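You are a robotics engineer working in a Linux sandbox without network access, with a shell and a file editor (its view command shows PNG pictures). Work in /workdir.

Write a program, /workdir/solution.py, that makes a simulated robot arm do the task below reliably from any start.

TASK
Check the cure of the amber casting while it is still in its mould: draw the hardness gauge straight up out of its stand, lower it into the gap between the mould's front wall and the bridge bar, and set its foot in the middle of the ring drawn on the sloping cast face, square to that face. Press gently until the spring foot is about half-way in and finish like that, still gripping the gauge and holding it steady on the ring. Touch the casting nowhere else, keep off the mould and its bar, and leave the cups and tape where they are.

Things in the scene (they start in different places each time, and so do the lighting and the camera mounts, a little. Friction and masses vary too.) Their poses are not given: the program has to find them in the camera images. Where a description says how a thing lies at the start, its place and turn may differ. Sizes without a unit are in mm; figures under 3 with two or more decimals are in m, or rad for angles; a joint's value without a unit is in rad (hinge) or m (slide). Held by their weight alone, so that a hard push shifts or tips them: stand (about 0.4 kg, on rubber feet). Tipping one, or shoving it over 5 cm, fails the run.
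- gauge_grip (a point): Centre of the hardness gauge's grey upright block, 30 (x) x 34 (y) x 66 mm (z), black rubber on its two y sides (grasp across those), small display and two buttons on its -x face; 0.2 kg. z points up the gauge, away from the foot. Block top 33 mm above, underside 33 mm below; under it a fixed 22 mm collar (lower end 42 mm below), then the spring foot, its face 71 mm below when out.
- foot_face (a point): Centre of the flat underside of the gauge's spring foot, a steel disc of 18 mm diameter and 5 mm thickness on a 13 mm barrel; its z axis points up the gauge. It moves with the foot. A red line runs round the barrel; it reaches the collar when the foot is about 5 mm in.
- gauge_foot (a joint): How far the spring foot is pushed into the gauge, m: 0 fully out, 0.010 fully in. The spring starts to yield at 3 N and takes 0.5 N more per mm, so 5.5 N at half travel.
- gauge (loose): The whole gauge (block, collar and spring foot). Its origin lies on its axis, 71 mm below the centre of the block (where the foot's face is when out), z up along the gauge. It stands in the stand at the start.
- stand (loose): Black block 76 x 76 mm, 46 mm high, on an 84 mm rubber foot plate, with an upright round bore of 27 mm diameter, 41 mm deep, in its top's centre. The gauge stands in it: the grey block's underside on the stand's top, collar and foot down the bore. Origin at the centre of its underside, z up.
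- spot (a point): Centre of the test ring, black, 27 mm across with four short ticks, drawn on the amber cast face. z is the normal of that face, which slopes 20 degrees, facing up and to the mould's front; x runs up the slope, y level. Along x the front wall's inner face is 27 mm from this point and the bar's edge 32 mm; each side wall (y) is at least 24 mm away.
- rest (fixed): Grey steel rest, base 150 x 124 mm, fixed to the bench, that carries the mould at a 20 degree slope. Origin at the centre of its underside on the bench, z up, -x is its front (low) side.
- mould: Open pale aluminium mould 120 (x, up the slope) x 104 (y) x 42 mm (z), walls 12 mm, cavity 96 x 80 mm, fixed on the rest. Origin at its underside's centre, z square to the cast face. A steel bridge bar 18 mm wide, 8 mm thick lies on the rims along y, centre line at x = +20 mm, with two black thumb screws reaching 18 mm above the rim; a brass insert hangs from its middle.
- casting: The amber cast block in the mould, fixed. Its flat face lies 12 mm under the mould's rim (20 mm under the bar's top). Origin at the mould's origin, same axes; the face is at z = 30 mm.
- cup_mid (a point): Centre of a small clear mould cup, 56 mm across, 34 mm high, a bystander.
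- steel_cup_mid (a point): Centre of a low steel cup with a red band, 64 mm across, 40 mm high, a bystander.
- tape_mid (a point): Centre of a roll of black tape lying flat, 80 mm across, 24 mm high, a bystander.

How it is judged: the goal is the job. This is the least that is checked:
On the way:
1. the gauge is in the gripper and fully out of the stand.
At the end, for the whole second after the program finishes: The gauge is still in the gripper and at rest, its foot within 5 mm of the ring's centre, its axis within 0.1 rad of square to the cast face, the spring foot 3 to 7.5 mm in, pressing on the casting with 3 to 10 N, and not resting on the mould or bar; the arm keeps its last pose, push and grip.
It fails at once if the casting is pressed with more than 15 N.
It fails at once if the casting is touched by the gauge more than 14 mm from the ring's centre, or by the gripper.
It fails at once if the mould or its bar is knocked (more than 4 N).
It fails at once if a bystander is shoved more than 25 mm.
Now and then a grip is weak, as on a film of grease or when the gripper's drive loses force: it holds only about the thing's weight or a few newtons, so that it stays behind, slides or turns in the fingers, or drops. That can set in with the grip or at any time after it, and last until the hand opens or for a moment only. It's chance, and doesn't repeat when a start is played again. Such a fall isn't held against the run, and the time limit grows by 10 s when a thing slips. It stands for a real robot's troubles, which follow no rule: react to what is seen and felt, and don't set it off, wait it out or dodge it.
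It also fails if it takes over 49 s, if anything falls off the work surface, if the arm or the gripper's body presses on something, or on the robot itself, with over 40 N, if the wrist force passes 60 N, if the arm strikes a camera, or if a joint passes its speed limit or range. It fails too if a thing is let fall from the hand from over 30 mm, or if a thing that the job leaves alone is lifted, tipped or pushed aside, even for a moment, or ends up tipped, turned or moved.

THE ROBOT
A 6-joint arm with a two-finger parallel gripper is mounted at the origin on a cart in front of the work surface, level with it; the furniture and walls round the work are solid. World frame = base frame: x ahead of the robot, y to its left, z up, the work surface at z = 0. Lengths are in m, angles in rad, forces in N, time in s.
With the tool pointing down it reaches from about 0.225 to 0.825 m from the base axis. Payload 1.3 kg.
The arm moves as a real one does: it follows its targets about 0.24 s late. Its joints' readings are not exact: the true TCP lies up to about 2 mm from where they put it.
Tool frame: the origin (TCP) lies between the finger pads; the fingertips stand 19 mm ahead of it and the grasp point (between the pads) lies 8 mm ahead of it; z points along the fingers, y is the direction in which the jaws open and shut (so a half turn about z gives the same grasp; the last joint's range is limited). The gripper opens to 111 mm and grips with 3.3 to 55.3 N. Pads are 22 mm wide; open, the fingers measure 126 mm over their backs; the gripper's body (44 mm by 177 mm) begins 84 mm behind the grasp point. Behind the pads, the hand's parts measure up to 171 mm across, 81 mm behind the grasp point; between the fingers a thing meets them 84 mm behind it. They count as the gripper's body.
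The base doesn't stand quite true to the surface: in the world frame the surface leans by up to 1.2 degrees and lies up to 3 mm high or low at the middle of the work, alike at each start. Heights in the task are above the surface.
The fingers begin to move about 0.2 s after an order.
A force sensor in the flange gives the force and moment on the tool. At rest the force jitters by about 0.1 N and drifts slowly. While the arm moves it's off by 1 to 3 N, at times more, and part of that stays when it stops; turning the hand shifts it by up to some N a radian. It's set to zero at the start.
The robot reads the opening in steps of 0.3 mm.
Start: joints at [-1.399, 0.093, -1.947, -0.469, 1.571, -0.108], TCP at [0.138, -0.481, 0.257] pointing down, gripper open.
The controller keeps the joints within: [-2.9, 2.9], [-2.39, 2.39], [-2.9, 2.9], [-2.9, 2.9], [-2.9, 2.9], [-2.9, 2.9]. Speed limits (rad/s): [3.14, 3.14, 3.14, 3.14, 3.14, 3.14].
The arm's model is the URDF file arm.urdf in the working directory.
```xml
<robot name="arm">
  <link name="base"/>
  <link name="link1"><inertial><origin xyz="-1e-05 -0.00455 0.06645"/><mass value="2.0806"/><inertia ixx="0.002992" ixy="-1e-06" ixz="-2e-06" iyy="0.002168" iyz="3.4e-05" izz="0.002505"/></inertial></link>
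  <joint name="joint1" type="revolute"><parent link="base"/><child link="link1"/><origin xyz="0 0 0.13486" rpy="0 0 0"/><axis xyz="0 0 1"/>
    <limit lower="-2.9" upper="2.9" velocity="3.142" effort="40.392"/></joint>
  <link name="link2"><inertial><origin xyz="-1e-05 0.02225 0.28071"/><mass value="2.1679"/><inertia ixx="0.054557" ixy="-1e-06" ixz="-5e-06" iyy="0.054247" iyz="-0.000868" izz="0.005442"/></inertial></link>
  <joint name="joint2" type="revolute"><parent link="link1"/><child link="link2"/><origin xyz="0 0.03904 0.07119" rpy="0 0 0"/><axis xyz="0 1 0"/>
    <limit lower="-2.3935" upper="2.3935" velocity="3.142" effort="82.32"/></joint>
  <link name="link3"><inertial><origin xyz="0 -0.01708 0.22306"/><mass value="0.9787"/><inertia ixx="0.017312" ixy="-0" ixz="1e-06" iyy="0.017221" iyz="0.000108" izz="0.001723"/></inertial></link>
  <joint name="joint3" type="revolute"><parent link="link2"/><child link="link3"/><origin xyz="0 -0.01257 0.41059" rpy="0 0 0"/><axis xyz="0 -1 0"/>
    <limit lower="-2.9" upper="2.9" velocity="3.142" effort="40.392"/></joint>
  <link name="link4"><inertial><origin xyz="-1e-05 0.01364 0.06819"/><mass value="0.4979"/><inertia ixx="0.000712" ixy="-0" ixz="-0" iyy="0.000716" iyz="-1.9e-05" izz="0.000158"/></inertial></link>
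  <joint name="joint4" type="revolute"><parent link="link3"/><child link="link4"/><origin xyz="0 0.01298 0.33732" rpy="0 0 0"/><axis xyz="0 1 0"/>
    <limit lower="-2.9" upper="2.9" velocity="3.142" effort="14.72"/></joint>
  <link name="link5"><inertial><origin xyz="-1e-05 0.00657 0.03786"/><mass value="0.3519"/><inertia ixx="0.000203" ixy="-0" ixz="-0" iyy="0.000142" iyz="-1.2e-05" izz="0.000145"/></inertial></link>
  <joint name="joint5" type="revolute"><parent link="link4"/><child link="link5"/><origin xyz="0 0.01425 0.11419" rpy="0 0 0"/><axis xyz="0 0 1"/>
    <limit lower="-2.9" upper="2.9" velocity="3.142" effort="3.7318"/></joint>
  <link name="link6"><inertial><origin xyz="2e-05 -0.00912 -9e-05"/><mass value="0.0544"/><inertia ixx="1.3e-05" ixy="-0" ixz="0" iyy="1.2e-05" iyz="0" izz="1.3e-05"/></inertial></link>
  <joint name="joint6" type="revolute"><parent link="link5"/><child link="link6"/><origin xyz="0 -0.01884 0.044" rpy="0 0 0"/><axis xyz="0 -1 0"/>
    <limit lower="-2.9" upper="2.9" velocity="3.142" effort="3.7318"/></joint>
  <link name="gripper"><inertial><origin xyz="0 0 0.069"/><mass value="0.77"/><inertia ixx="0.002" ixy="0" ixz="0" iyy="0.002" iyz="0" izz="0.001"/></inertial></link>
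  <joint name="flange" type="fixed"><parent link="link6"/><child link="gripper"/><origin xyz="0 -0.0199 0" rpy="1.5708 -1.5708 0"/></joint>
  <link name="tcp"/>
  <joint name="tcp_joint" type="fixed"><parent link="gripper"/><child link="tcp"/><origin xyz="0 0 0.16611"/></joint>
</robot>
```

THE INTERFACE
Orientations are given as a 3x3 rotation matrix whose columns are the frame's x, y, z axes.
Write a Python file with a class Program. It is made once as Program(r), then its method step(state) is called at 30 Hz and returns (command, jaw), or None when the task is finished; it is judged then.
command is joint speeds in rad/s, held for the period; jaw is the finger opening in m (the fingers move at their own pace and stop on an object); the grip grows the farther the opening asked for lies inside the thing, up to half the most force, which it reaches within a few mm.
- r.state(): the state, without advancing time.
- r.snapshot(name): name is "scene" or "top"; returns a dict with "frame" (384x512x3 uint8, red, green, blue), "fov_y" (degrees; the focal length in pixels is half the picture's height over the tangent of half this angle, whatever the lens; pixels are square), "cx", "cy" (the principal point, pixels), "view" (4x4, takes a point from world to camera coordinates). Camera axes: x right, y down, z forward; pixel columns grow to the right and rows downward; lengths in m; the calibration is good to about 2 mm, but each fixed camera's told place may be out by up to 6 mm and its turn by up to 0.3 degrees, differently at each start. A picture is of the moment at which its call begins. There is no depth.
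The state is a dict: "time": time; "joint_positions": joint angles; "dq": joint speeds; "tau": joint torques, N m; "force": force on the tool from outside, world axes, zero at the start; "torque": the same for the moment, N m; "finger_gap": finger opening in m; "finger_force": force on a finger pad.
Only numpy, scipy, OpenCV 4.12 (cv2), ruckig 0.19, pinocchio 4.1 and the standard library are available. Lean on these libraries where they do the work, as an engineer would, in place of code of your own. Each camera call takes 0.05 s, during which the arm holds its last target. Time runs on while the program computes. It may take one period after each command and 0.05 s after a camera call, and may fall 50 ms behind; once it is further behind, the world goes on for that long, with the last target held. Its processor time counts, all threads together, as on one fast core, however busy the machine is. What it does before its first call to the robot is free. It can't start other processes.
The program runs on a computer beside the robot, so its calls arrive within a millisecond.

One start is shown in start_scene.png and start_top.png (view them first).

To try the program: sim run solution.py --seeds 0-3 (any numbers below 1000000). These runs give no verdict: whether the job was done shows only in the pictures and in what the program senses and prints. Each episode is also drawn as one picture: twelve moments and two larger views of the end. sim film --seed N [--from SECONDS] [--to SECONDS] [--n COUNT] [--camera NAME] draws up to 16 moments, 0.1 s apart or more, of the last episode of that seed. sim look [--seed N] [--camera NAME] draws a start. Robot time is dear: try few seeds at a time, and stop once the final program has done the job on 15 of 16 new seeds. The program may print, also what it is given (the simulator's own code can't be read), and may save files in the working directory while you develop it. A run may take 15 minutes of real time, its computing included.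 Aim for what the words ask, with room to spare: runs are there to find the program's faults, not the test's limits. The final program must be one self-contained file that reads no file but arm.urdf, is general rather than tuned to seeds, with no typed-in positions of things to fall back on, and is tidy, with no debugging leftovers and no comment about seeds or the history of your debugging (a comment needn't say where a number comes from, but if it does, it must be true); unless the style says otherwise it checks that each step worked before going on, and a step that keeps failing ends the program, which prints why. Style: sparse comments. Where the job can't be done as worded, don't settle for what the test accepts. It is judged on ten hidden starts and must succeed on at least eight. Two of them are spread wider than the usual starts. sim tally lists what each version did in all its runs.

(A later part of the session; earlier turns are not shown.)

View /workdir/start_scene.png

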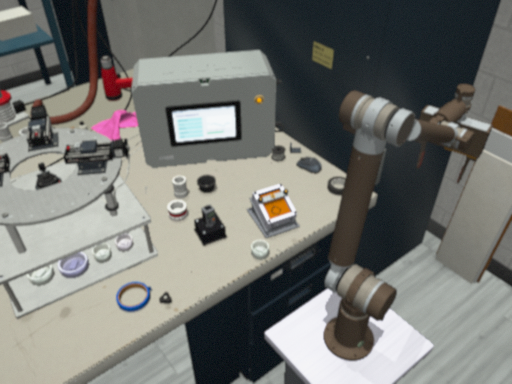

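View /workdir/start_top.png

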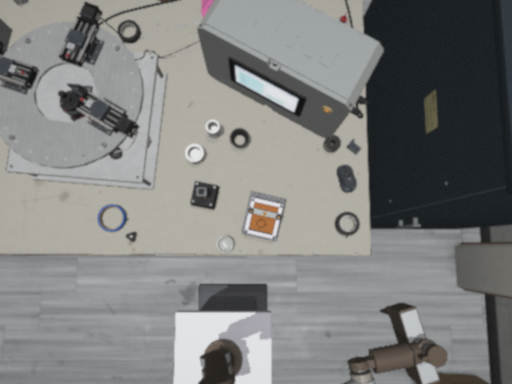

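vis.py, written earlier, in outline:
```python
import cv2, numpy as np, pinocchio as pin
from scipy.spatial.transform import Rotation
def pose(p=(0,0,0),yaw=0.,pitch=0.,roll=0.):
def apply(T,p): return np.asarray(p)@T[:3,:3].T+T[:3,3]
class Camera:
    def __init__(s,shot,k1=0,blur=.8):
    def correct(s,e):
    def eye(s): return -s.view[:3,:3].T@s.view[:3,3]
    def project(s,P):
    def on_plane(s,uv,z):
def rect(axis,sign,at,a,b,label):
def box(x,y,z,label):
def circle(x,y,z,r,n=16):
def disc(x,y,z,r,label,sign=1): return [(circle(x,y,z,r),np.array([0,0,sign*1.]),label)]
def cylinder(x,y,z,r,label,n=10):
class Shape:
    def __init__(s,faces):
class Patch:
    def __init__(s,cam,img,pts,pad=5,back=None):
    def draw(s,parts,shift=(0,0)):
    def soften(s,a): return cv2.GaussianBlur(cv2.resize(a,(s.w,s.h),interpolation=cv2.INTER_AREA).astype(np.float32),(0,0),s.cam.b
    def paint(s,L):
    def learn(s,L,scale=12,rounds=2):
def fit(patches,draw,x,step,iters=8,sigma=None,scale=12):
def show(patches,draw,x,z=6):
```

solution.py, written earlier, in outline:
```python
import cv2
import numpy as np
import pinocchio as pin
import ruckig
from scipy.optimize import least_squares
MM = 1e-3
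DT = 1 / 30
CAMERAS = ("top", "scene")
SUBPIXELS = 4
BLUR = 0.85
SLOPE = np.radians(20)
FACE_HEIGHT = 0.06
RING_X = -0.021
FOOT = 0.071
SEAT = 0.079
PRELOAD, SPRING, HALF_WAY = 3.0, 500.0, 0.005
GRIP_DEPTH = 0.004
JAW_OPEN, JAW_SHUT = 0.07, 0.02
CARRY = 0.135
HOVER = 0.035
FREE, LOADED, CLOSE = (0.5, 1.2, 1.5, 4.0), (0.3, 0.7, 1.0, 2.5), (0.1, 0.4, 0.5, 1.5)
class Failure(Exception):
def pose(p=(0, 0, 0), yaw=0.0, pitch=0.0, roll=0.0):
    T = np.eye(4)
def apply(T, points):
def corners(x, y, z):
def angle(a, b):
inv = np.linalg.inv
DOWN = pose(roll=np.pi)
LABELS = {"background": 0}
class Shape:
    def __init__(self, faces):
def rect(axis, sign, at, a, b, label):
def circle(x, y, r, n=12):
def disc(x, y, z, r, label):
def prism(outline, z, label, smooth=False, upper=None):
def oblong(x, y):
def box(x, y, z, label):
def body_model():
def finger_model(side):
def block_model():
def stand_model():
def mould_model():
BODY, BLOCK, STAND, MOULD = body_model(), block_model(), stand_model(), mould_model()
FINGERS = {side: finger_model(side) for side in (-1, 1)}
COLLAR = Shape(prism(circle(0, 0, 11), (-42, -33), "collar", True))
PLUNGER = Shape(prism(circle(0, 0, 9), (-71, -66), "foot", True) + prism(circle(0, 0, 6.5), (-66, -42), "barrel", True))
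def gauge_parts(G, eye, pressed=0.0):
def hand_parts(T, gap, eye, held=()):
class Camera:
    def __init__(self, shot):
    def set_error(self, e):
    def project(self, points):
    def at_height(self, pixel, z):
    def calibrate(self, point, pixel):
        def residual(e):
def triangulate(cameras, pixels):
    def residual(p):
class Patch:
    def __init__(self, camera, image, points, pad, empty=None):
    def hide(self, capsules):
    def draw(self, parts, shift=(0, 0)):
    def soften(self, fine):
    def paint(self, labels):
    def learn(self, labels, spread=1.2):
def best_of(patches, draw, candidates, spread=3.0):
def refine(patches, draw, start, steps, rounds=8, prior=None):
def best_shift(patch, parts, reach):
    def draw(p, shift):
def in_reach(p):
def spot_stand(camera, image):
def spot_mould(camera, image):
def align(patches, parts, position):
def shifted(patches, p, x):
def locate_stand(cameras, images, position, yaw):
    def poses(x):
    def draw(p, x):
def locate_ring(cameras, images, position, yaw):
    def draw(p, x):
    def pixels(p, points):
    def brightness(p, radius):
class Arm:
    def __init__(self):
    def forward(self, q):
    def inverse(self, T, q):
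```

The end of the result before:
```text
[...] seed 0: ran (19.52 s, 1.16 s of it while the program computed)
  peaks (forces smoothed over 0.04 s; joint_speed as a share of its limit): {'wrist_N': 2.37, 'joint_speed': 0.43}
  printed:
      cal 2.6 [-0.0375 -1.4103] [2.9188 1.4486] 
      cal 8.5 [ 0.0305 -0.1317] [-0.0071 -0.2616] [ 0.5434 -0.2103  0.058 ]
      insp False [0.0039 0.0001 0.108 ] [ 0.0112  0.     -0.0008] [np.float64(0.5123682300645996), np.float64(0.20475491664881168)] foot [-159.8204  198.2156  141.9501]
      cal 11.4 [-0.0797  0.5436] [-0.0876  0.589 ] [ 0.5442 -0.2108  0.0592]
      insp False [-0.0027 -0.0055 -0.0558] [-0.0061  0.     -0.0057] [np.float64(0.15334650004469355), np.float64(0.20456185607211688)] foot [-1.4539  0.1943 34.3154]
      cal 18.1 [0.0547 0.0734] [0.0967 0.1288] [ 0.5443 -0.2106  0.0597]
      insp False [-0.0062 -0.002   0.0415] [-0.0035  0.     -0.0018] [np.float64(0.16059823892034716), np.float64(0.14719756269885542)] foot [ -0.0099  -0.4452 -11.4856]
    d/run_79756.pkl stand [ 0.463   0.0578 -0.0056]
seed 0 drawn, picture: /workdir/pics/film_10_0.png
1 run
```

View /workdir/pics/film_10_0.png

```bash
cd /workdir; cat > a1.py <<'E'
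import pickle,sys,numpy as np
from solution import *
from vis import sheet
np.set_printoptions(precision=2,suppress=True,linewidth=170)
d=pickle.load(open(sys.argv[1],'rb')); arm=Arm(); R=d['ring']
for st,q,j in d['log'][::3]:
    if st['time']<4.5: continue
    T=arm.forward(st['joint_positions']); C=arm.forward(q)
    print('%.2f'%st['time'],apply(inv(R),T[:3,3])*1e3,(T-C)[:3,3]*1e3,st['force']@R[:3,:3],'%.1f %.1f'%(st['finger_gap']*1e3,st['finger_force']))
out=[]
for L in d['looks'][1:]:
  for k in range(2):
    c=Camera(L['shots'][k]); T=arm.forward(L['state']['joint_positions']); u=c.project(apply(T,(0,0,-.02)))
    out.append(cv2.resize(cv2.getRectSubPix(L['shots'][k]['frame'][...,::-1].copy(),(78,100),(round(u[0])+.5,round(u[1])+.5)),None,fx=6,fy=6,interpolation=cv2.INTER_CUBIC))
sheet(out,'z.png')
E
python3 a1.py d/run_79756.pkl
```

View /workdir/z.png

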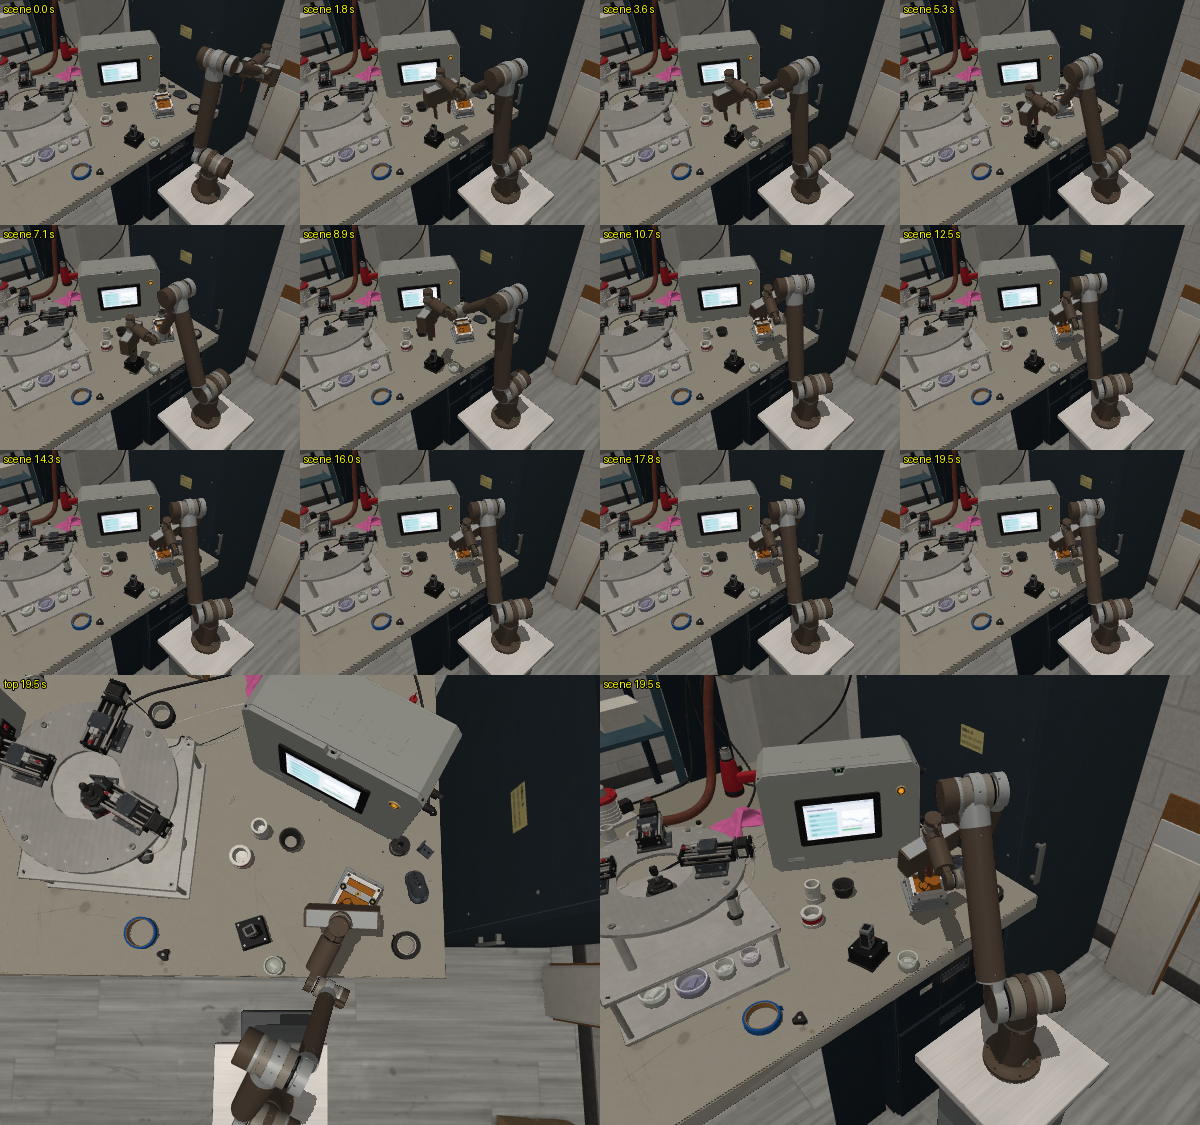

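```text
4.58 [-152.15  199.68  150.53] [ 5.11 -1.18  7.22] [-3.63 -7.23 -0.19] 69.8 0.0
4.67 [-153.75  199.71  148.89] [ 4.29 -0.71  8.63] [-3.13 -7.93  0.19] 69.8 0.0
4.78 [-156.13  199.27  146.83] [ 2.74 -0.38 13.32] [-3.24 -8.3   0.52] 69.8 0.0
4.88 [-158.28  198.99  143.51] [ 1.83 -0.2  19.24] [-3.02 -8.08  0.36] 69.8 0.0
4.97 [-161.02  198.76  137.82] [ 1.16 -0.11 22.96] [-3.   -8.09  0.27] 69.8 0.0
5.08 [-164.2   198.59  130.25] [ 0.73 -0.07 24.75] [-3.21 -8.25 -0.44] 69.8 0.0
5.17 [-167.41  198.54  121.73] [ 0.61 -0.07 25.58] [-3.15 -9.14 -0.12] 69.8 0.0
5.28 [-170.65  198.54  112.76] [ 0.64 -0.07 24.32] [-3.02 -8.33  0.08] 69.8 0.0
5.38 [-173.98  198.51  103.78] [ 0.57 -0.08 19.25] [-3.49 -7.38  0.53] 69.8 0.0
5.47 [-177.    198.42   95.97] [ 0.38 -0.08 11.91] [-3.41 -7.73  0.42] 69.8 0.0
5.58 [-179.14  198.32   90.55] [ 0.19 -0.09  6.09] [-3.48 -7.68  0.49] 69.8 0.0
5.67 [-180.23  198.32   87.62] [ 0.18 -0.08  2.96] [-2.77 -7.46  0.45] 69.8 0.0
5.78 [-180.75  198.38   86.23] [ 0.2  -0.02  1.48] [-3.02 -7.76  0.57] 69.8 0.0
5.88 [-180.99  198.37   85.57] [ 0.19 -0.03  0.78] [-3.04 -7.67  0.46] 69.8 0.0
5.97 [-181.14  198.35   85.26] [ 0.15 -0.04  0.43] [-3.08 -7.64  0.5 ] 69.8 0.0
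6.08 [-181.23  198.33   85.1 ] [ 0.11 -0.04  0.25] [-3.26 -7.56  0.47] 69.8 0.0
6.17 [-181.3   198.32   85.01] [ 0.07 -0.03  0.14] [-3.26 -7.52  0.42] 69.8 0.0
6.28 [-181.34  198.31   84.96] [ 0.05 -0.03  0.09] [-3.25 -7.49  0.36] 64.7 0.0
6.38 [-181.37  198.3    84.93] [ 0.03 -0.03  0.05] [-3.2  -7.25  0.02] 50.2 0.0
6.47 [-181.33  198.24   84.91] [ 0.04 -0.1   0.04] [-4.18 -5.3  -0.78] 34.6 1.7
6.58 [-181.23  198.11   84.88] [ 0.08 -0.26  0.05] [-3.13 -7.43 -0.05] 33.9 27.6
6.67 [-181.23  198.11   84.87] [ 0.08 -0.27  0.04] [-3.08 -7.37  0.35] 33.9 27.6
6.78 [-181.19  198.05   84.87] [ 0.08 -0.33  0.05] [-3.11 -7.39  0.22] 33.9 5.4
6.88 [-181.19  198.06   84.87] [ 0.09 -0.33  0.06] [-3.26 -7.43  0.18] 33.9 5.1
6.97 [-181.19  198.06   84.87] [ 0.08 -0.33 -0.88] [-3.28 -7.19  0.24] 33.9 5.1
7.08 [-181.19  198.06   84.88] [ 0.09 -0.33 -7.01] [-3.26 -7.24  0.21] 33.9 5.1
7.17 [-181.31  197.9    84.83] [ -0.08  -0.42 -20.23] [-2.95 -6.75  0.9 ] 33.9 5.1
7.28 [-182.97  194.63   86.64] [ -3.54  -2.28 -39.21] [-3.48 -7.68 -1.55] 33.9 5.1
7.38 [-180.17  193.68   95.61] [ -4.37  -2.9  -55.38] [-3.41 -7.15 -0.93] 33.9 5.1
7.47 [-174.42  193.9   110.16] [ -3.89  -2.92 -65.65] [-4.46 -7.17 -0.32] 33.9 5.1
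7.58 [-167.03  195.11  129.46] [ -3.02  -2.01 -65.93] [-3.8  -7.03 -1.78] 33.9 5.1
7.67 [-157.01  193.74  150.45] [ -1.7   -4.28 -56.76] [-4.28 -8.63  0.28] 22.4 0.0
7.78 [-149.65  194.18  170.06] [ -1.3   -3.98 -42.79] [-3.7  -7.4   0.55] 20.3 0.0
7.88 [-144.05  194.19  185.7 ] [ -1.37  -3.93 -27.5 ] [-3.26 -6.67  1.17] 20.0 0.0
7.97 [-140.62  194.01  196.05] [ -1.74  -3.94 -16.6 ] [-3.64 -8.1   0.5 ] 20.0 0.0
8.07 [-138.8   194.42  202.24] [ -1.9   -3.39 -10.16] [-3.67 -6.95  0.09] 20.0 0.0
8.18 [-137.23  195.76  206.49] [-1.25 -2.22 -5.63] [-3.77 -7.52  0.51] 20.0 0.0
8.28 [-136.48  196.76  208.85] [-0.87 -1.29 -3.16] [-3.29 -7.6   0.13] 20.0 0.0
8.38 [-136.04  197.45  210.17] [-0.58 -0.66 -1.76] [-3.34 -8.12 -0.11] 20.0 0.0
8.47 [-135.79  197.89  210.91] [-0.39 -0.27 -0.98] [-3.34 -7.92  0.38] 20.0 0.0
8.76 [-135.43  198.29  211.63] [-0.15  0.31 -0.17] [-3.28 -7.47  0.07] 20.0 0.0
8.86 [-135.37  198.32  211.7 ] [-0.64  4.27 -0.03] [-3.43 -7.74 -0.13] 20.0 0.0
8.96 [-135.36  198.31  211.77] [-2.11 14.96  0.22] [-3.25 -7.8   0.04] 20.0 0.0
9.06 [-133.82  198.88  212.42] [-3.14 32.51  1.65] [-4.2  -8.37  0.14] 20.0 0.0
9.16 [-128.3   195.63  212.71] [-3.51 51.76  4.23] [-3.41 -5.93  1.01] 20.0 0.0
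9.26 [-120.    180.99  207.9 ] [-6.05 63.51  3.04] [-3.45 -7.16  0.08] 20.0 0.0
9.36 [-108.4   165.54  204.21] [-6.65 73.86  4.04] [-4.05 -5.77  0.27] 20.0 0.0
9.46 [-93.2  145.55 200.94] [-6.55 78.69  6.66] [-3.47 -7.4   1.  ] 20.0 0.0
9.56 [-77.33 123.36 195.52] [-6.27 80.83  7.49] [-3.35 -6.19 -1.04] 20.0 0.0
9.66 [-61.08 100.11 189.37] [-5.56 78.88  7.71] [-2.01 -6.59 -0.24] 20.0 0.0
9.76 [-44.97  76.55 183.09] [-4.19 70.16  7.66] [-3.28 -5.38 -0.81] 20.0 0.0
9.86 [-29.97  53.34 177.25] [-2.77 55.38  7.52] [-4.74 -6.48 -0.83] 20.0 0.0
9.96 [-17.11  30.55 172.23] [-2.23 35.12  7.31] [-5.5  -6.2  -1.92] 20.0 0.0
10.06 [ -9.16  16.92 168.37] [-1.07 20.    6.42] [-4.02 -3.56 -1.19] 20.0 0.0
10.16 [ -4.29   5.55 165.56] [-1.64  7.4   5.71] [-5.44 -4.51 -1.95] 20.0 0.0
10.26 [ -2.46   2.37 162.89] [-2.02  4.    7.56] [-5.18 -5.17 -1.46] 20.0 0.0
10.36 [ -1.39   1.37 160.6 ] [-4.12  3.99 15.77] [-3.9  -5.39 -1.19] 20.0 0.0
10.46 [ -0.54   0.85 156.36] [-6.75  4.81 25.69] [-4.25 -4.58 -1.38] 20.0 0.0
10.56 [  0.04   1.04 148.21] [-7.59  5.47 30.29] [-3.43 -4.79 -0.72] 20.0 0.0
10.66 [ -0.59   1.49 136.53] [-6.39  5.34 25.33] [-2.69 -5.42 -1.19] 20.0 0.0
10.76 [ -0.82   1.39 125.36] [-3.61  3.73 15.84] [-4.01 -6.08 -0.4 ] 20.0 0.0
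10.86 [ -1.13   1.02 117.27] [-1.59  2.23  8.13] [-4.29 -5.46 -1.53] 20.0 0.0
10.96 [ -1.19   0.61 112.91] [-0.52  1.2   4.01] [-3.78 -4.56 -1.99] 20.0 0.0
11.06 [ -1.16   0.33 110.86] [-0.01  0.6   2.1 ] [-3.8  -4.86 -1.39] 20.0 0.0
11.16 [ -1.13   0.15 109.92] [0.21 0.28 1.22] [-4.65 -5.05 -1.29] 20.0 0.0
11.26 [ -1.29   0.01 109.44] [0.16 0.16 0.72] [-4.24 -5.49 -1.11] 20.0 0.0
11.36 [ -1.69  -0.07 109.  ] [-0.08  0.19  0.16] [-4.49 -5.15 -1.31] 20.0 0.0
11.61 [ -1.69  -0.17 108.81] [-0.06  0.01  0.1 ] [-4.39 -5.08 -1.3 ] 20.0 0.0
11.71 [ -1.69  -0.19 108.77] [-0.84  0.42  2.15] [-4.23 -4.95 -1.1 ] 20.0 0.0
11.81 [ -1.68  -0.18 108.36] [-2.78  1.5   7.33] [-4.18 -5.   -1.11] 20.0 0.0
11.91 [ -1.9   -0.19 106.24] [-5.11  2.77 12.68] [-3.4  -4.75 -0.76] 20.0 0.0
12.01 [ -2.68  -0.25 101.42] [-6.71  3.61 14.26] [-4.07 -5.51 -1.75] 20.0 0.0
12.11 [-3.96 -0.36 94.66] [-6.93  3.61 10.52] [-4.01 -4.99 -1.2 ] 20.0 0.0
12.21 [-3.21 -0.4  88.88] [-4.75  2.39  5.77] [-3.81 -5.41 -0.94] 20.0 0.0
12.31 [-2.   -0.4  85.14] [-2.62  1.25  2.66] [-4.15 -4.85 -1.25] 20.0 0.0
12.41 [-1.13 -0.37 83.22] [-1.3   0.58  1.16] [-4.8  -4.91 -1.24] 20.0 0.0
12.51 [-0.6  -0.35 82.35] [-0.59  0.23  0.53] [-4.29 -4.39 -1.37] 20.0 0.0
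12.61 [-0.32 -0.33 81.97] [-0.24  0.06  0.26] [-4.14 -4.66 -1.15] 20.0 0.0
12.71 [-0.19 -0.32 81.79] [-0.07 -0.02  0.14] [-4.02 -4.76 -1.2 ] 20.0 0.0
12.81 [-0.13 -0.32 81.7 ] [ 0.01 -0.06  0.08] [-4.08 -4.23 -1.23] 20.0 0.0
12.91 [-0.11 -0.31 81.65] [ 0.04 -0.07  0.03] [-4.05 -4.81 -1.29] 20.0 0.0
13.01 [-0.1  -0.32 81.62] [-0.05 -0.03  0.32] [-3.79 -4.76 -1.24] 20.0 0.0
13.11 [-0.08 -0.31 81.57] [-0.16  0.04  0.75] [-4.05 -4.56 -1.31] 20.0 0.0
13.21 [-0.09 -0.31 81.32] [-0.24  0.08  0.99] [-3.9  -4.81 -1.18] 20.0 0.0
13.31 [-0.1  -0.31 80.95] [-0.29  0.11  1.1 ] [-4.03 -4.96 -1.36] 20.0 0.0
13.41 [-0.1  -0.3  80.51] [-0.31  0.13  1.15] [-4.23 -5.07 -1.21] 20.0 0.0
13.51 [-0.11 -0.3  80.03] [-0.31  0.14  1.18] [-4.47 -4.81 -1.  ] 20.0 0.0
13.61 [-0.11 -0.29 79.54] [-0.32  0.14  1.19] [-4.25 -4.81 -1.11] 20.0 0.0
13.71 [-0.1  -0.29 79.05] [-0.31  0.15  1.2 ] [-4.15 -5.14 -1.16] 20.0 0.0
13.81 [-0.11 -0.28 78.55] [-0.32  0.16  1.19] [-4.29 -5.12 -1.06] 20.0 0.0
13.91 [-0.11 -0.28 78.06] [-0.31  0.16  1.2 ] [-4.16 -4.95 -0.85] 20.0 0.0
14.01 [-0.11 -0.27 77.56] [-0.31  0.17  1.21] [-4.36 -4.89 -0.8 ] 20.0 0.0
14.11 [-0.11 -0.26 77.06] [-0.31  0.18  1.2 ] [-4.26 -4.76 -0.84] 20.0 0.0
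14.21 [-0.11 -0.25 76.56] [-0.3   0.18  1.21] [-4.04 -4.85 -0.9 ] 20.0 0.0
14.31 [-0.11 -0.25 76.06] [-0.3   0.18  1.2 ] [-4.24 -4.88 -0.97] 20.0 0.0
14.41 [-0.11 -0.24 75.56] [-0.3   0.19  1.2 ] [-4.04 -4.97 -1.1 ] 20.0 0.0
14.51 [-0.11 -0.23 75.07] [-0.3   0.2   1.21] [-4.02 -4.82 -0.77] 20.0 0.0
14.61 [-0.11 -0.23 74.56] [-0.3   0.2   1.21] [-4.01 -5.18 -1.12] 20.0 0.0
14.71 [-0.11 -0.22 74.06] [-0.3   0.21  1.21] [-4.12 -4.96 -1.29] 20.0 0.0
14.81 [-0.09 -0.38 73.56] [-0.35  0.06  1.21] [-3.92 -4.61 -1.  ] 20.0 0.0
14.91 [-0.07 -0.59 73.05] [-0.42 -0.14  1.21] [-4.24 -5.12 -1.35] 20.0 0.0
15.01 [-0.06 -0.62 72.55] [-0.44 -0.17  1.21] [-4.3  -5.13 -1.16] 20.0 0.0
15.11 [-0.06 -0.62 72.04] [-0.44 -0.17  1.2 ] [-4.19 -4.8  -1.09] 20.0 0.0
15.21 [-0.07 -0.6  71.55] [-0.43 -0.14  1.2 ] [-4.18 -5.2  -1.06] 20.0 0.0
15.31 [-0.07 -0.58 71.05] [-0.43 -0.13  1.2 ] [-4.24 -5.09 -1.17] 20.0 0.0
15.41 [-0.07 -0.58 70.55] [-0.43 -0.13  1.2 ] [-3.88 -5.23 -0.99] 20.0 0.0
15.51 [-0.07 -0.59 70.05] [-0.43 -0.14  1.21] [-4.18 -5.23 -1.24] 20.0 0.0
15.61 [-0.07 -0.58 69.55] [-0.43 -0.13  1.21] [-3.98 -5.14 -1.32] 20.0 0.0
15.71 [-0.07 -0.57 69.05] [-0.42 -0.11  1.21] [-3.7  -4.53 -1.07] 20.0 0.0
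15.81 [-0.08 -0.55 68.55] [-0.42 -0.1   1.2 ] [-3.97 -4.96 -1.27] 20.0 0.0
15.91 [-0.07 -0.56 68.05] [-0.41 -0.11  1.21] [-4.42 -4.49 -1.31] 20.0 0.0
16.01 [-0.07 -0.56 67.55] [-0.42 -0.11  1.21] [-4.29 -4.7  -0.91] 20.0 0.0
16.11 [-0.08 -0.55 67.05] [-0.42 -0.09  1.2 ] [-4.21 -4.84 -1.2 ] 20.0 0.0
16.21 [-0.08 -0.53 66.55] [-0.41 -0.08  1.2 ] [-4.19 -5.03 -1.35] 20.0 0.0
16.31 [-0.07 -0.53 66.05] [-0.41 -0.08  1.21] [-4.05 -5.24 -1.06] 20.0 0.0
16.41 [-0.08 -0.53 65.55] [-0.41 -0.08  1.21] [-4.3  -5.2  -0.94] 20.0 0.0
16.51 [-0.08 -0.53 65.05] [-0.41 -0.08  1.21] [-4.16 -4.64 -1.18] 20.0 0.0
16.61 [-0.08 -0.51 64.55] [-0.3  -0.12  0.89] [-4.11 -4.68 -1.44] 20.0 0.0
16.71 [-0.1  -0.51 64.08] [-0.18 -0.18  0.44] [-4.26 -4.56 -1.13] 20.0 0.0
16.81 [-0.1  -0.51 63.81] [-0.09 -0.22  0.19] [-4.51 -4.7  -1.26] 20.0 0.0
16.91 [-0.09 -0.51 63.68] [-0.04 -0.25  0.07] [-3.96 -4.8  -1.3 ] 20.0 0.0
17.01 [-0.08 -0.5  63.62] [-0.02 -0.26  0.02] [-4.01 -4.89 -1.35] 20.0 0.0
17.11 [-0.09 -0.5  63.59] [-0.01 -0.26 -0.01] [-4.13 -4.82 -1.06] 20.0 0.0
17.21 [-0.08 -0.5  63.58] [-0.01 -0.26 -0.02] [-4.05 -4.77 -1.44] 20.0 0.0
17.31 [-0.09 -0.5  63.57] [-0.01 -0.26 -0.03] [-4.27 -4.97 -1.33] 20.0 0.0
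17.41 [-0.09 -0.51 63.57] [-0.01 -0.27 -0.03] [-4.   -4.76 -1.46] 20.0 0.0
17.51 [-0.08 -0.51 63.57] [-0.01 -0.27 -0.03] [-3.99 -5.1  -1.35] 20.0 0.0
17.61 [-0.09 -0.5  63.57] [-0.01 -0.26 -0.04] [-4.35 -4.79 -1.15] 20.0 0.0
17.71 [-0.09 -0.45 63.57] [ 0.02 -0.22 -0.03] [-4.28 -5.1  -1.33] 20.0 0.0
17.81 [-0.09 -0.47 63.57] [ 0.01 -0.23 -0.03] [-4.33 -4.84 -1.35] 20.0 0.0
17.91 [-0.09 -0.46 63.57] [ 0.01 -0.22 -0.03] [-4.39 -4.83 -1.35] 20.0 0.0
18.01 [-0.09 -0.45 63.57] [ 0.02 -0.21 -0.03] [-4.14 -4.91 -1.13] 20.0 0.0
```

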